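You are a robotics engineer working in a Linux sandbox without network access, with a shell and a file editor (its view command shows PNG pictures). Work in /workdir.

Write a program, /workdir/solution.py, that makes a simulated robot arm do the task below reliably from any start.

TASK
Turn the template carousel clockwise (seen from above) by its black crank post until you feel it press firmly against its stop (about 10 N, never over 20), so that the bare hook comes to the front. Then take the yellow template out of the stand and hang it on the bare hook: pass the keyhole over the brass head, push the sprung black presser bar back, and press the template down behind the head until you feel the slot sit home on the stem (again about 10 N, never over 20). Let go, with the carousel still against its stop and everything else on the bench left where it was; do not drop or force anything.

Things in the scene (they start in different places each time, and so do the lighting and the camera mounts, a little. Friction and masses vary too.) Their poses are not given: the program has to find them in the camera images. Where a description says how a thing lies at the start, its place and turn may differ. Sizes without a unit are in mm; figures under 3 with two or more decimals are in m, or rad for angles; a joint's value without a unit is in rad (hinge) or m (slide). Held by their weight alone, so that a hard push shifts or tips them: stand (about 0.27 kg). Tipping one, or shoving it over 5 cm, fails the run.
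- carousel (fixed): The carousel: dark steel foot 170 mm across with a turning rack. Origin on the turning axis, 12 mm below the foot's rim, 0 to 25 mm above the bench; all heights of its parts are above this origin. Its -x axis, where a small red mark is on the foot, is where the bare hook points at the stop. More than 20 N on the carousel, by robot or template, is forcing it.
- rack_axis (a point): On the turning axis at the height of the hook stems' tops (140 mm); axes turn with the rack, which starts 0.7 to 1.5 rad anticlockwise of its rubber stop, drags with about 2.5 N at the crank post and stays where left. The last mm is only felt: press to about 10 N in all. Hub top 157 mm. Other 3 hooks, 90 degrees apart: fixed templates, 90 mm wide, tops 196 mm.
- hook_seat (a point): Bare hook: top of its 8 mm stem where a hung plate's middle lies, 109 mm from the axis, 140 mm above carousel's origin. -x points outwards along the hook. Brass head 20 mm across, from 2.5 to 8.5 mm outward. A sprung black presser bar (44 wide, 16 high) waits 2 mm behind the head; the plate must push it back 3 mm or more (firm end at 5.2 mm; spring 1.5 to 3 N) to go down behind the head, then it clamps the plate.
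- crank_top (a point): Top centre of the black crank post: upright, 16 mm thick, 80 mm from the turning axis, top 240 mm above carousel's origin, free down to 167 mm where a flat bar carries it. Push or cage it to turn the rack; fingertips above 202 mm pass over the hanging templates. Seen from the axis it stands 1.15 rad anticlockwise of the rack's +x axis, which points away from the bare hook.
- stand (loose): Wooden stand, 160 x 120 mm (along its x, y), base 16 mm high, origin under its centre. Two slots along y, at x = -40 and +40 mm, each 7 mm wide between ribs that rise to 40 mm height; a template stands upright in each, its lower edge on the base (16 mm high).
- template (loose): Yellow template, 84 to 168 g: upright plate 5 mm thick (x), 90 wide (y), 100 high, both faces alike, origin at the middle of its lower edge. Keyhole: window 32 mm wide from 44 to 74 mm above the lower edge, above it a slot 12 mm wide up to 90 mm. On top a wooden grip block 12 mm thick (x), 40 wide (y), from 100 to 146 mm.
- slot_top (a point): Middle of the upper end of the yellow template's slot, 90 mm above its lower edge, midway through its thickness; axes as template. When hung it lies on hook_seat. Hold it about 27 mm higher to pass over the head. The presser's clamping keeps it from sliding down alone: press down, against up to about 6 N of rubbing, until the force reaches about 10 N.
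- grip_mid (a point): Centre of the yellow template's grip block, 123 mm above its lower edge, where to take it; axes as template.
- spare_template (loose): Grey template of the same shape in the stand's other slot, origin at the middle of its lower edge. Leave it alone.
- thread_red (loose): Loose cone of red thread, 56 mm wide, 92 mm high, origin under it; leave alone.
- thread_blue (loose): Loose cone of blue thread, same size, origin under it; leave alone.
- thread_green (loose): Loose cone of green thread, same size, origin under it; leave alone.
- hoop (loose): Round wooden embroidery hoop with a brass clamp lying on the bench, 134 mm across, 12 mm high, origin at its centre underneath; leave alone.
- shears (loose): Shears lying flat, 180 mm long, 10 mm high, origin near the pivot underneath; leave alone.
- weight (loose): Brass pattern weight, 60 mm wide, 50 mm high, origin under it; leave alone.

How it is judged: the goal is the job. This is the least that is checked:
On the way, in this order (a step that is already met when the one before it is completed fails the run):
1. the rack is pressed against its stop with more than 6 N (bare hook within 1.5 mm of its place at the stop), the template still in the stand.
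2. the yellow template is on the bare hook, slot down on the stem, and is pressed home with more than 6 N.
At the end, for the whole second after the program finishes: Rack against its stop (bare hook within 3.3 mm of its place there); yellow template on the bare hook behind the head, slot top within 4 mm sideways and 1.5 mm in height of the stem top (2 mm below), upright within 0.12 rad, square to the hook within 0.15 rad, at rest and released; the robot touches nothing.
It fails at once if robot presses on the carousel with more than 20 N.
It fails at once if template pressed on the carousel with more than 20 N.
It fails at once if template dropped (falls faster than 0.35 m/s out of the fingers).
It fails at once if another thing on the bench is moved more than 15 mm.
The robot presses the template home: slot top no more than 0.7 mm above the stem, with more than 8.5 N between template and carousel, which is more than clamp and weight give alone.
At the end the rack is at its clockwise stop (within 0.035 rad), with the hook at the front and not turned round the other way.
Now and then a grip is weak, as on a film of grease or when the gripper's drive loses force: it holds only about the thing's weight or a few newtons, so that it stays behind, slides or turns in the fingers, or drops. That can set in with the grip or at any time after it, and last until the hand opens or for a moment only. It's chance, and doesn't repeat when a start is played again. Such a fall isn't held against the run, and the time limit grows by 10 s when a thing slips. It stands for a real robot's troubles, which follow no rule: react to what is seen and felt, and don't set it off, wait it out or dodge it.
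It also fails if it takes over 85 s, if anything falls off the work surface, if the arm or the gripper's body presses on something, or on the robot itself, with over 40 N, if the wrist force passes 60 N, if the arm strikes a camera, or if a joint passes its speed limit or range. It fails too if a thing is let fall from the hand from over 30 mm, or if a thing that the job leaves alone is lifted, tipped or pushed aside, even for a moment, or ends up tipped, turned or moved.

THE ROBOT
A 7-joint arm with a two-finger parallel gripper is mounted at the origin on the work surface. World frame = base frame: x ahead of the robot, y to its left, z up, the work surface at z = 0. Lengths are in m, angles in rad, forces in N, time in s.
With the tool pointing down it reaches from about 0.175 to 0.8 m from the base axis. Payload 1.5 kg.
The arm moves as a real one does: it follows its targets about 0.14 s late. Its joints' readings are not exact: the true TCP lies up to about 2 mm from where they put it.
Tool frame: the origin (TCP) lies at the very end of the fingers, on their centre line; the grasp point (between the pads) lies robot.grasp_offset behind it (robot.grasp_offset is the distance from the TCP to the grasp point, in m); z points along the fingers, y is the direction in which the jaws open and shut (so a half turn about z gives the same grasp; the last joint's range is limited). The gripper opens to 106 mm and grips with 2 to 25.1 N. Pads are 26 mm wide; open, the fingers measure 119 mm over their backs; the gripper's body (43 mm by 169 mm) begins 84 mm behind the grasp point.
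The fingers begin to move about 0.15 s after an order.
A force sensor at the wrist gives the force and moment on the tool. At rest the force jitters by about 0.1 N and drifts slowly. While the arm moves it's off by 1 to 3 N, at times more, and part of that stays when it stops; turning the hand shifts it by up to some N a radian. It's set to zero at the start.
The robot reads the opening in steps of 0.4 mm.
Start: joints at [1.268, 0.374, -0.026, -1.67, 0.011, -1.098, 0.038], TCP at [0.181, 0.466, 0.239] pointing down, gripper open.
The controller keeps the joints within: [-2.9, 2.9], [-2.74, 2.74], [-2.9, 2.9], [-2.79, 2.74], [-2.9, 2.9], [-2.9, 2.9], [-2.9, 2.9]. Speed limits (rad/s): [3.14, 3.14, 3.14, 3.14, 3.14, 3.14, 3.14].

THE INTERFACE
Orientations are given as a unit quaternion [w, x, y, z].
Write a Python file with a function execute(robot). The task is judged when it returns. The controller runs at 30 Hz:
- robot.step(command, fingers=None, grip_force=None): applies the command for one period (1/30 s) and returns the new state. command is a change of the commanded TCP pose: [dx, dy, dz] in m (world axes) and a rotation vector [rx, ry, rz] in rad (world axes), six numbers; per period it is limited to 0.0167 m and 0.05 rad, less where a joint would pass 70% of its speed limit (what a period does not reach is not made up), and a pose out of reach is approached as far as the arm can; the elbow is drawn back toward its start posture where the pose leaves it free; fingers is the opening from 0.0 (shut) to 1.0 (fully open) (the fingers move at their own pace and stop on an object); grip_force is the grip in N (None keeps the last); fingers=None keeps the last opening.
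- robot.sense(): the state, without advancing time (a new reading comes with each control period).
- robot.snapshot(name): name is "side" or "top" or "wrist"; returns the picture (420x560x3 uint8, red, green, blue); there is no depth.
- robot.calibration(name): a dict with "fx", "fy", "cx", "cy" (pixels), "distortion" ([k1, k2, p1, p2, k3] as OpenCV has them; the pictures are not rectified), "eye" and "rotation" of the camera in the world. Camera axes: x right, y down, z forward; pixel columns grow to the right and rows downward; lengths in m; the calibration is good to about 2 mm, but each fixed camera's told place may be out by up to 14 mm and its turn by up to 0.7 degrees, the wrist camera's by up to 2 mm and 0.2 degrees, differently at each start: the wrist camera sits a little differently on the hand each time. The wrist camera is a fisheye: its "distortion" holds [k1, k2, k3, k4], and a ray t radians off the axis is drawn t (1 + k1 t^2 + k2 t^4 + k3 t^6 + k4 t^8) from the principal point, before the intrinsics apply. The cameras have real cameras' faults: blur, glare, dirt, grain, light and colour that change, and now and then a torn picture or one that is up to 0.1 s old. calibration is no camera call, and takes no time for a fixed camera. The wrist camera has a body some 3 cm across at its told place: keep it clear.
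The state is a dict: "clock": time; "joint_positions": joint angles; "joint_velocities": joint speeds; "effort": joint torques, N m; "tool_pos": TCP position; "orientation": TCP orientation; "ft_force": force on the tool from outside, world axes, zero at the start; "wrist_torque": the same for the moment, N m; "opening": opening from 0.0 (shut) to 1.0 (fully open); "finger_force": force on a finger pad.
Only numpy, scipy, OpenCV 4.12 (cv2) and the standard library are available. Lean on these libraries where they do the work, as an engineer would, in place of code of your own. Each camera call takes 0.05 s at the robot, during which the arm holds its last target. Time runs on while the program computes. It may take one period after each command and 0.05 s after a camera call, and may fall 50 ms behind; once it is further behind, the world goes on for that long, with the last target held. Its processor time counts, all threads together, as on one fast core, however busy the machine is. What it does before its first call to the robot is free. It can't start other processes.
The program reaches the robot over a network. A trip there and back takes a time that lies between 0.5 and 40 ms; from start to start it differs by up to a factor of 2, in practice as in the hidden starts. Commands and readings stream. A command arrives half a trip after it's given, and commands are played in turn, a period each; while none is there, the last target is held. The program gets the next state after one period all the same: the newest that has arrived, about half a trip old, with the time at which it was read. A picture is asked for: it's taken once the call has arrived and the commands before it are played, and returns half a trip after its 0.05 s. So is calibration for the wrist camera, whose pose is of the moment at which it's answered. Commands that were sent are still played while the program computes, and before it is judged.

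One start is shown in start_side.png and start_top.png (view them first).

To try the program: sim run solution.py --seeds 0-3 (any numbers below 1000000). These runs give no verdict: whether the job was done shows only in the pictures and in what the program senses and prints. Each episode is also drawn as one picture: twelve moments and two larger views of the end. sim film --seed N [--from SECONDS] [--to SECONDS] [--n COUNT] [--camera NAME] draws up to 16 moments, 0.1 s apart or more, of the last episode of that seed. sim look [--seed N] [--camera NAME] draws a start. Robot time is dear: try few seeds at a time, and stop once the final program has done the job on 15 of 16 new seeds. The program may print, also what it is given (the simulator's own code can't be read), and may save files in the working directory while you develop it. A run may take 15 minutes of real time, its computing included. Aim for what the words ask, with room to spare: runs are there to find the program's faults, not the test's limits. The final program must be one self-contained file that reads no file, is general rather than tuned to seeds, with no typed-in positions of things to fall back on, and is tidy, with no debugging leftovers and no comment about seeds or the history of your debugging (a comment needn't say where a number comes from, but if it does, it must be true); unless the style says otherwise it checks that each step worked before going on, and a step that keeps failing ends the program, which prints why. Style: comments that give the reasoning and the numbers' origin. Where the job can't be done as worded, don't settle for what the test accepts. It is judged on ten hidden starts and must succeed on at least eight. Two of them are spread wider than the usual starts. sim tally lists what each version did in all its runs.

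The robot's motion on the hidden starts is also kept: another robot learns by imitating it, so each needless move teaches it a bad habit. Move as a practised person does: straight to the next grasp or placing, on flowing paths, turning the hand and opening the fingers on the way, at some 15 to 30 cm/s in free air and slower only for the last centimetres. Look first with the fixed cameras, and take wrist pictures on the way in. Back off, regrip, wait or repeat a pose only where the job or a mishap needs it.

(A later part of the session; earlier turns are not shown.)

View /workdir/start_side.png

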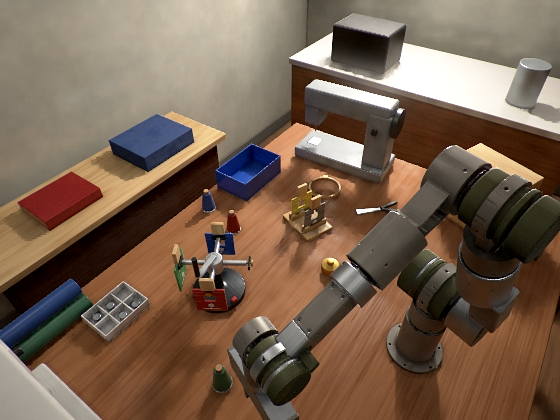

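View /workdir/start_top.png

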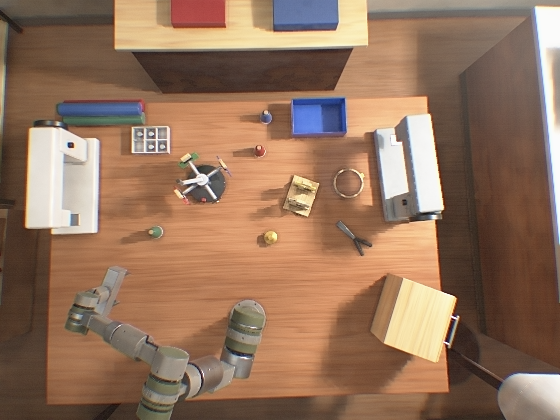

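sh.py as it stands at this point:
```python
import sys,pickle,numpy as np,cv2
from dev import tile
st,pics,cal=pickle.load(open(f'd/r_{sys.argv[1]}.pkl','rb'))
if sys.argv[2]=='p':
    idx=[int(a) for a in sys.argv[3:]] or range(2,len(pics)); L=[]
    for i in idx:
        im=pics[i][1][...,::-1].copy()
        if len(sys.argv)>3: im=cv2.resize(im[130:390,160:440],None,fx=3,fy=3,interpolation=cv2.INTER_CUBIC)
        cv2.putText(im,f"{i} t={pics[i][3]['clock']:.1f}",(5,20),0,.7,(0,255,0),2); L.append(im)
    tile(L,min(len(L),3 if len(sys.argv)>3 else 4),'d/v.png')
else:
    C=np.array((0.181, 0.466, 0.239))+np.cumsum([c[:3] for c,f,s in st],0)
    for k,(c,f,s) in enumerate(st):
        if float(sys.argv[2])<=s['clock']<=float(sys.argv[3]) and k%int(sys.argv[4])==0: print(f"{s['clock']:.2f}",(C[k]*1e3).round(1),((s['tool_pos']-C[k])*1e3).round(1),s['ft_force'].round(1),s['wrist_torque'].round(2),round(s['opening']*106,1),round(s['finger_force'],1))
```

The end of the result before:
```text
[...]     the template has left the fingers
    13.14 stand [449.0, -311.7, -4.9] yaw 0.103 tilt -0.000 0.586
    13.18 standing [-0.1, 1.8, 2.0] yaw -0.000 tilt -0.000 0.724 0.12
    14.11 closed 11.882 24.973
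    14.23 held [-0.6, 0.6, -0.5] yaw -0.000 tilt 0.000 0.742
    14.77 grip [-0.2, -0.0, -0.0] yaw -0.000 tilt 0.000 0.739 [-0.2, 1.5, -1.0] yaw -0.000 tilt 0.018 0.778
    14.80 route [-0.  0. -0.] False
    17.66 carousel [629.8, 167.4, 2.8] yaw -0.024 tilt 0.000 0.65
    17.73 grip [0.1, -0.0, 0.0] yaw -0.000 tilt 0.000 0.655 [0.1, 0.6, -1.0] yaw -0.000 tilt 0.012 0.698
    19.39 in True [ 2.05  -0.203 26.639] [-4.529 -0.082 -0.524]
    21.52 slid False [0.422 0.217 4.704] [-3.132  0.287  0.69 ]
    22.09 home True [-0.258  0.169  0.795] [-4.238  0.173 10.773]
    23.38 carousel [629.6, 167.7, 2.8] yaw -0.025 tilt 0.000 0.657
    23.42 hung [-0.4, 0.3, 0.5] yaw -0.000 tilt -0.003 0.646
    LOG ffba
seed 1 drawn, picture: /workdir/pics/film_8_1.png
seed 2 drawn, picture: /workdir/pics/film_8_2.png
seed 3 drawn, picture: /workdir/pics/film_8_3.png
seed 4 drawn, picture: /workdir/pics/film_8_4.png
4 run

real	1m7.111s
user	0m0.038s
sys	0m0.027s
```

```bash
cd /workdir; python3 sh.py ffba 10.9 13 1; echo;  python3 sh.py ffba 3.2 7 3; echo; python3 sh.py ffba 21.4 23 2; python3 sh.py 18fb p 6 7 8 9 10 11 ; sim film --seed 4 --from 10.5 --to 14 --n 12
```

View /workdir/pics/film_8_2.png

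```text
10.93 [ 489.6 -305.5  127.5] [-0.4  0.3 -0. ] [ 0.9 -0.6 -0.5] [-0.02 -0.03 -0.  ] 42.5 0.0
10.96 [ 489.6 -305.5  127.5] [-0.2  0.1  0. ] [ 1.  -0.6  0.1] [-0.03 -0.03  0.01] 37.1 0.0
10.99 [ 489.6 -305.5  127.5] [-0.   0.   0.1] [ 0.9 -0.2  0.1] [-0.02 -0.03 -0.  ] 30.6 0.0
11.03 [ 489.6 -305.5  127.5] [ 0.  -0.   0.1] [ 0.8 -0.5  0.1] [-0.02 -0.03  0.01] 23.8 0.0
11.06 [ 489.6 -305.5  127.5] [ 0.  0. -0.] [ 0.8 -0.3  0.1] [-0.04 -0.03 -0.  ] 16.6 0.0
11.09 [ 489.6 -305.5  127.5] [ 0.   0.  -0.1] [ 1.1 -0.8 -1. ] [-0.03 -0.04 -0.01] 11.9 25.0
11.12 [ 489.6 -305.5  127.5] [ 0.   0.  -0.1] [ 1.  -0.8 -0. ] [-0.03 -0.05  0.01] 11.9 25.0
11.25 [ 489.6 -305.5  128. ] [-0.   0.1 -0.6] [ 1.1 -0.6 -0.1] [-0.04 -0.06  0.  ] 11.9 25.0
11.28 [ 489.6 -305.5  129.5] [ 0.   0.  -2.1] [ 1.  -0.7  0.3] [-0.01 -0.1   0.01] 11.9 25.0
11.32 [ 489.6 -305.5  131.9] [ 0.   0.  -4.5] [ 1.  -0.6 -0. ] [-0.03 -0.09  0.  ] 11.9 7.9
11.35 [ 489.6 -305.5  135. ] [ 0.1  0.1 -7.6] [ 1.  -0.8 -0.2] [-0.05 -0.08 -0.  ] 11.9 4.8
11.38 [ 489.6 -305.5  138.9] [ -0.    0.1 -11.5] [ 1.  -0.6 -0.3] [-0.07 -0.15  0.01] 11.9 4.2
11.42 [ 489.6 -305.5  143.4] [ -0.6   0.4 -15.8] [ 1.2 -0.9 -0.9] [-0.06 -0.17  0.01] 11.9 4.1
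11.45 [ 489.6 -305.5  148.3] [ -1.5   1.1 -20.1] [ 1.7  0.1 -1.6] [-0.02 -0.22  0.03] 12.2 4.1
11.48 [ 489.6 -305.5  153.7] [ -2.    1.6 -23.6] [ 2.1  0.1 -2.5] [ 0.01 -0.21  0.02] 12.2 4.1
11.52 [ 489.6 -305.5  159.4] [ -1.8   1.5 -26. ] [ 1.7  0.  -2.2] [-0.01 -0.21  0.02] 12.2 4.1
11.55 [ 489.6 -305.5  165.4] [ -1.4   1.2 -27.6] [ 1.3  0.  -1.3] [-0.02 -0.21  0.02] 12.2 4.1
11.58 [ 489.6 -305.5  171.4] [ -1.1   0.9 -28.8] [ 1.4 -0.7 -1.8] [-0.03 -0.19  0.02] 11.9 4.1
11.72 [ 489.6 -305.5  177.6] [ -0.4   0.3 -13.6] [0.9 0.4 0.2] [-0.01 -0.01 -0.  ] 8.3 0.0
11.75 [ 489.6 -305.5  183.6] [  0.3  -0.2 -15.7] [ 1.2 -0.2  0.8] [-0.04 -0.03 -0.  ] 4.3 0.0
11.78 [ 489.6 -305.5  183.6] [  0.5  -0.3 -13.6] [ 1.5 -1.3  0.5] [-0.07 -0.06  0.01] 2.2 0.0
11.82 [ 489.6 -305.5  183.6] [ -0.3   0.5 -12.3] [ 1.2 -1.1 -0.8] [-0.04 -0.05  0.  ] 1.1 0.0
11.85 [ 489.6 -305.5  183.6] [ -1.4   1.3 -10.5] [ 0.2 -0.8 -0.7] [ 0.    0.01 -0.  ] 0.4 0.0
11.88 [ 489.6 -305.5  183.6] [-1.3  1.3 -7.4] [-1.1 -0.6  0.5] [-0.    0.02  0.  ] 0.4 0.0
11.92 [ 489.6 -305.5  183.6] [-0.4  0.5 -4. ] [ 0.2 -0.8  1.3] [-0.03 -0.03  0.  ] 0.4 0.0
11.95 [ 489.6 -305.5  183.6] [ 0.3 -0.2 -1.7] [ 1.  -1.1  1.7] [-0.05 -0.05 -0.01] 0.7 0.0
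11.98 [ 489.6 -305.5  183.6] [ 0.4 -0.2 -0.8] [ 1.1 -0.8  0.8] [-0.04 -0.03 -0.01] 4.0 0.0
12.02 [ 489.6 -305.5  183.6] [-0.1  0.1 -0.8] [ 0.8 -0.9  0.4] [-0.03 -0.02 -0.01] 9.4 0.0
12.05 [ 489.6 -305.5  183.6] [-0.5  0.4 -1.1] [ 0.6 -0.9 -0.2] [-0.01 -0.01 -0.  ] 15.8 0.0
12.08 [ 489.6 -305.5  183.6] [-0.6  0.5 -1.2] [ 0.9 -0.6 -0.5] [-0.02 -0.02 -0.  ] 22.7 0.0
12.12 [ 489.6 -305.5  184.2] [-0.5  0.5 -1.6] [ 1.  -0.7 -0.2] [-0.03 -0.02 -0.  ] 29.9 0.0
12.15 [ 489.6 -305.5  185.7] [-0.5  0.4 -2.9] [ 0.7 -0.8 -0. ] [-0.02 -0.02  0.01] 37.1 0.0
12.18 [ 489.6 -305.5  187.9] [-0.5  0.4 -5.1] [ 1.  -0.7  0.2] [-0.03 -0.03  0.  ] 41.8 0.0
12.22 [ 489.6 -305.5  190.5] [-0.6  0.4 -7.7] [ 0.9 -0.5 -0.3] [-0.03 -0.04  0.01] 43.9 0.0
12.25 [ 489.6 -305.5  193.2] [ -0.8   0.6 -10.2] [ 1.2 -0.  -1. ] [-0.02 -0.03 -0.  ] 45.0 0.0
12.28 [ 489.6 -305.5  195.8] [ -1.    0.7 -12. ] [ 0.5 -0.4 -0.7] [-0.03 -0.02  0.  ] 45.4 0.0
12.32 [ 489.6 -305.6  197.9] [ -1.    0.8 -12.7] [ 0.2 -0.2 -0.2] [-0.03 -0.02  0.  ] 45.7 0.0
12.35 [ 489.6 -305.7  199.4] [ -0.9   0.8 -12. ] [ 1.5 -0.7  0.1] [-0.03 -0.02  0.  ] 45.7 0.0
12.38 [ 489.6 -306.   199.5] [-0.6  0.8 -9.5] [ 1.  -1.6  0.8] [-0.02 -0.02  0.01] 46.1 0.0
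12.42 [ 489.7 -306.2  198. ] [-0.4  0.9 -5.3] [ 0.4 -1.1 -0.2] [-0.03 -0.03 -0.01] 46.1 0.0
12.45 [ 489.7 -306.5  195.8] [-0.2  0.9 -0.6] [ 0.7 -0.9  0. ] [-0.02 -0.02  0.  ] 46.1 0.0
12.48 [ 489.7 -306.7  193.1] [0.1 0.9 4. ] [ 0.5 -0.6  0.2] [-0.03 -0.02  0.  ] 46.1 0.0
12.52 [ 489.7 -306.9  190.1] [0.4 0.7 8.2] [ 0.9 -0.8  0.6] [-0.03 -0.03  0.  ] 46.1 0.0
12.55 [ 489.7 -306.9  186.9] [ 0.4  0.5 11.2] [ 1.3 -1.   0.3] [-0.05 -0.04 -0.  ] 46.1 0.0
12.58 [ 489.7 -306.9  183.9] [ 0.2  0.5 13.3] [ 0.6 -0.2 -0.2] [0.01 0.01 0.01] 46.1 0.0
12.62 [ 489.7 -306.9  181.2] [ 0.7 -0.  14.7] [ 0.8 -0.4  0.6] [-0.03 -0.01  0.  ] 46.1 0.0
12.65 [ 489.7 -306.9  179. ] [ 1.2 -0.4 14.9] [ 1.8 -0.6  0.8] [-0.05 -0.06  0.  ] 46.1 0.0
12.68 [ 489.7 -306.9  177.5] [ 1.1 -0.3 13.5] [ 2.1 -0.5  0.2] [-0.04 -0.03  0.01] 46.1 0.0
12.72 [ 489.7 -306.9  177. ] [ 0.8  0.1 10.7] [ 0.3 -0.2  0. ] [-0.03 -0.02  0.01] 46.1 0.0
12.75 [ 489.7 -306.9  177. ] [0.5 0.5 7.3] [-0.3 -0.3  0.1] [-0.02 -0.02 -0.  ] 46.1 0.0
12.78 [ 489.7 -306.9  177. ] [0.1 0.7 4.4] [ 1.2 -0.7 -0.4] [-0.03 -0.03 -0.  ] 46.1 0.0
12.82 [ 489.7 -306.9  177. ] [-0.1  0.8  2.2] [ 1.3 -0.2 -0.5] [-0.02 -0.02 -0.  ] 46.1 0.0
12.85 [ 489.7 -306.9  177. ] [-0.3  0.7  0.8] [ 0.6 -0.6 -0.5] [-0.03 -0.02  0.  ] 46.1 0.0
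12.88 [ 489.7 -306.9  177. ] [-0.4  0.5  0.2] [ 0.9 -0.4 -0.4] [-0.03 -0.01  0.01] 46.1 0.0
12.92 [ 489.7 -306.9  177. ] [-0.3  0.3 -0. ] [ 0.5 -0.8 -0.1] [-0.03 -0.02  0.  ] 46.1 0.0
12.95 [ 489.7 -306.9  177. ] [-0.1  0.1 -0. ] [ 0.6 -0.8 -0.1] [-0.04 -0.02 -0.  ] 46.1 0.0
12.98 [ 489.7 -306.9  177. ] [-0. -0.  0.] [ 0.9 -0.6  0.4] [-0.03 -0.02 -0.  ] 46.1 0.0

3.27 [586.9 236.  248.9] [-1.2  0.7  7.8] [ 2.  -0.8 -0.6] [-0.03 -0.05 -0.  ] 46.4 0.0
3.38 [586.8 235.7 241.8] [ 0.7  0.1 12. ] [ 2.7 -0.4  0.7] [-0.04 -0.07  0.01] 46.1 0.0
3.48 [586.7 235.5 231.3] [ 0.2  0.5 15.2] [ 2.  -1.  -0.4] [-0.02 -0.06  0.  ] 46.1 0.0
3.58 [587.1 235.8 221.7] [-0.2  0.1 16.3] [ 2.4 -0.8  0.8] [-0.03 -0.06 -0.  ] 46.1 0.0
3.67 [592.  238.8 217.4] [-5.6 -3.1 10.1] [ 0.9 -1.  -0.9] [-0.04 -0.03 -0.  ] 46.1 0.0
3.77 [598.3 242.5 217.4] [-10.2  -5.5   2.3] [ 1.8 -0.5  0.1] [-0.01 -0.07  0.  ] 46.1 0.0
3.88 [603.7 244.9 217.4] [-10.3  -5.3  -1. ] [ 1.5 -0.4 -1.1] [-0.04 -0.07  0.  ] 46.1 0.0
3.98 [611.5 246.9 217.4] [-11.8  -3.6  -0.8] [ 1.3 -1.7 -0.1] [-0.02 -0.05  0.01] 46.1 0.0
4.08 [620.5 248.4 217.4] [-17.4  -4.4  -1. ] [-3.7 -2.3  1. ] [-0.38  0.84 -0.02] 46.1 2.3
4.17 [629.7 248.7 217.4] [-17.4  -1.7  -0.9] [-1.3 -3.9  2.2] [-0.27  0.52 -0.  ] 46.1 1.5
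4.28 [638.8 248.1 217.4] [-17.7   0.3  -0.9] [-1.9 -1.3  1.3] [-0.21  0.66 -0.02] 46.1 1.7
4.38 [647.8 246.4 217.4] [-17.6   2.4  -0.8] [-2.5 -1.1  3. ] [-0.17  0.66 -0.01] 46.1 1.6
4.47 [656.6 243.8 217.4] [-17.3   4.5  -0.8] [-3.  -0.5  2.5] [-0.11  0.65  0.01] 46.1 1.6
4.58 [664.9 240.2 217.4] [-17.1   6.8  -1.3] [-2.6  0.1  2.1] [-0.17  0.64  0.02] 46.1 1.5
4.67 [671.  236.8 217.4] [-14.8   7.8  -1.5] [-2.1 -0.3  2.8] [-0.08  0.68  0.02] 46.1 1.6
4.78 [673.5 235.2 217.5] [-9.5  6.5 -1.9] [-1.9 -0.3  3. ] [0.06 0.56 0.  ] 46.1 1.4
4.88 [674.5 234.6 217.7] [-5.4  4.8 -2.4] [-1.4  1.4  3.1] [ 0.13  0.47 -0.  ] 46.1 1.2
4.97 [675.5 233.9 217.8] [-4.4  4.3 -2.6] [-2.6  0.8  1. ] [ 0.15  0.48 -0.01] 46.1 1.3
5.08 [676.5 233.2 217.8] [-4.1  4.2 -2.6] [-2.6  2.1 -0.8] [ 0.23  0.45 -0.02] 46.1 1.3
5.17 [677.4 232.5 217.7] [-3.5  4.1 -2.4] [-2.1  2.5 -2.2] [ 0.37  0.36 -0.04] 46.1 1.4
5.28 [678.4 231.7 217.6] [-3.2  4.  -2.1] [-2.2  2.7 -2.6] [ 0.46  0.34 -0.04] 46.1 1.5
5.38 [679.3 231.  217.4] [-2.6  3.4 -1.2] [-2.6  3.4 -2.4] [ 0.53  0.32 -0.05] 46.1 1.5
5.47 [680.2 230.3 217.2] [-1.9  2.7 -0.4] [-1.4  2.9 -2.6] [ 0.56  0.29 -0.05] 46.1 1.4
5.58 [681.1 229.6 217.1] [-2.2  2.7 -0.1] [-2.3  3.9 -1.4] [ 0.68  0.5  -0.06] 46.1 2.0
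5.67 [681.8 229.  217. ] [-3.1  3.  -0.1] [-4.4  3.9  0.4] [ 0.74  0.85 -0.04] 46.1 2.8
5.78 [682.3 228.5 217. ] [-3.7  3.2 -0.2] [-6.2  4.1  1.3] [ 0.78  1.13 -0.03] 46.1 3.5
5.88 [682.6 228.2 217.1] [-4.1  3.3 -0.3] [-7.1  4.2  1.2] [ 0.81  1.31 -0.02] 46.1 4.0
5.97 [682.9 228.  217.1] [-4.5  3.4 -0.4] [-7.6  4.4  1.9] [ 0.81  1.48 -0.01] 46.1 4.3
6.08 [683.1 227.8 217.3] [-4.7  3.5 -0.5] [-8.4  4.5  2.9] [ 0.83  1.63 -0.01] 46.1 4.6
6.17 [683.2 227.7 217.4] [-4.9  3.5 -0.7] [-9.1  4.7  3.8] [ 0.84  1.77 -0.  ] 46.1 4.9
6.28 [681.5 228.7 217.5] [-3.2  2.4 -0.8] [-9.7  4.4  3.8] [0.82 1.85 0.  ] 46.1 5.1
6.38 [675.2 232.5 217.5] [ 3.  -1.4 -0.8] [-8.9  4.3  2.9] [0.8 1.7 0. ] 46.1 4.8
6.57 [670.  235.7 219.5] [ 7.4 -5.7 -1.6] [-0.1  0.8 -0.2] [ 0.01  0.02 -0.  ] 46.1 0.0
6.67 [669.5 235.9 228.1] [ 5.6 -6.9 -9.5] [ 0.2 -0.3 -0.5] [-0.02 -0.    0.  ] 46.1 0.0
6.77 [669.5 235.9 240.5] [  1.8  -3.4 -18.3] [ 0.1  0.8 -1.1] [ 0.04 -0.02  0.01] 46.1 0.0
6.87 [669.5 235.9 252.8] [ -0.   -1.4 -21.3] [-0.2  0.5 -1. ] [0. 0. 0.] 46.1 0.0
6.97 [669.4 235.7 261.5] [  0.1   0.  -17. ] [1.  0.3 0.1] [ 0.01  0.01 -0.  ] 46.1 0.0

21.46 [521.1 169.4 168.4] [1.  0.2 2. ] [-2.1 -0.4 -0.8] [-0.01  0.63 -0.03] 11.9 25.0
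21.52 [521.  169.4 167.6] [0.8 0.3 1.9] [-2.2 -0.3 -1. ] [-0.    0.61 -0.03] 11.9 25.0
21.59 [520.8 169.3 166.9] [0.7 0.3 1.7] [-2.3 -0.4 -0.4] [ 0.    0.58 -0.04] 11.9 25.0
21.66 [520.7 169.3 166.2] [0.6 0.3 1.5] [-1.8  0.  -0.8] [ 0.01  0.57 -0.03] 11.9 25.0
21.73 [520.6 169.3 165.5] [0.5 0.3 1.4] [-2.  -0.4 -0.7] [ 0.    0.54 -0.03] 11.9 25.0
21.79 [520.5 169.3 164.8] [0.6 0.3 1.5] [-1.6 -0.4 -0.5] [-0.    0.51 -0.04] 11.9 25.0
21.86 [520.4 169.3 164.1] [0.7 0.3 1.8] [-2.   0.   1.1] [ 0.    0.6  -0.04] 11.9 25.0
21.93 [520.3 169.3 163.5] [0.8 0.3 2.3] [-2.7 -0.2  4.1] [ 0.    0.69 -0.04] 11.9 25.0
21.99 [520.1 169.2 163.1] [1.  0.3 2.6] [-3.3 -0.1  6.8] [ 0.01  0.82 -0.05] 11.9 25.0
22.06 [519.9 169.2 162.9] [1.2 0.4 2.7] [-3.4 -0.1  9. ] [ 0.02  0.94 -0.04] 11.9 25.0
22.12 [519.8 169.2 162.9] [1.3 0.4 2.7] [-3.8 -0.3 10.1] [-0.01  1.   -0.04] 11.9 25.0
22.19 [519.8 169.2 162.9] [1.3 0.3 2.7] [-3.8 -0.2 10.9] [-0.    1.02 -0.05] 11.9 25.0
22.26 [519.8 169.2 162.9] [1.3 0.3 2.7] [-3.7 -0.1 11.3] [ 0.    1.01 -0.04] 11.9 25.0
22.32 [519.8 169.2 162.9] [2.8 0.6 1.6] [ 1.1 -0.6 -0. ] [-0.04 -0.04  0.  ] 15.5 0.0
22.39 [519.8 169.2 163.4] [ 2.   0.1 -0.8] [ 1.  -0.8 -0.4] [-0.04  0.01 -0.  ] 27.4 0.0
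22.46 [519.8 169.2 167.5] [ 1.7  0.3 -4.7] [ 0.6 -0.1  0.1] [-0.01 -0.03 -0.  ] 40.0 0.0
22.52 [519.8 169.2 174.5] [  0.6   0.  -11.9] [ 0.7 -0.3 -0.5] [-0.03 -0.01 -0.  ] 44.6 0.0
22.59 [519.8 169.2 183.5] [ -1.4  -0.6 -19.8] [ 0.5 -0.7 -1.9] [-0.03  0.02  0.  ] 45.7 0.0
22.66 [519.8 169.2 193.3] [ -1.4  -0.6 -24. ] [ 0.4 -0.4 -1.1] [-0.03 -0.01  0.01] 46.1 0.0
22.73 [519.8 169.2 202.8] [ -0.6  -0.4 -24.6] [ 0.2 -0.5  0.4] [-0.02 -0.01 -0.  ] 46.1 0.0
22.79 [519.8 169.2 211. ] [ -0.2  -0.3 -23. ] [-0.4 -0.1  0.6] [-0.02 -0.02 -0.  ] 46.1 0.0
22.86 [519.8 169.2 216.7] [  0.   -0.  -19.1] [-0.4 -1.   0.1] [-0.03 -0.01  0.01] 46.1 0.0
22.93 [519.8 169.2 218.8] [  0.1   0.3 -12.5] [ 0.7 -1.3 -0.2] [-0.02 -0.01  0.  ] 46.1 0.0
22.99 [519.8 169.2 218.8] [ 0.2  0.5 -5.8] [ 0.3 -0.5  0.6] [-0.02 -0.01  0.  ] 46.1 0.0
picture: /workdir/pics/part_0_4.png
Traceback (most recent call last):
  File "/workdir/sh.py", line 7, in <module>
    im=pics[i][1][...,::-1].copy()
       ~~~~^^^
IndexError: list index out of range
```

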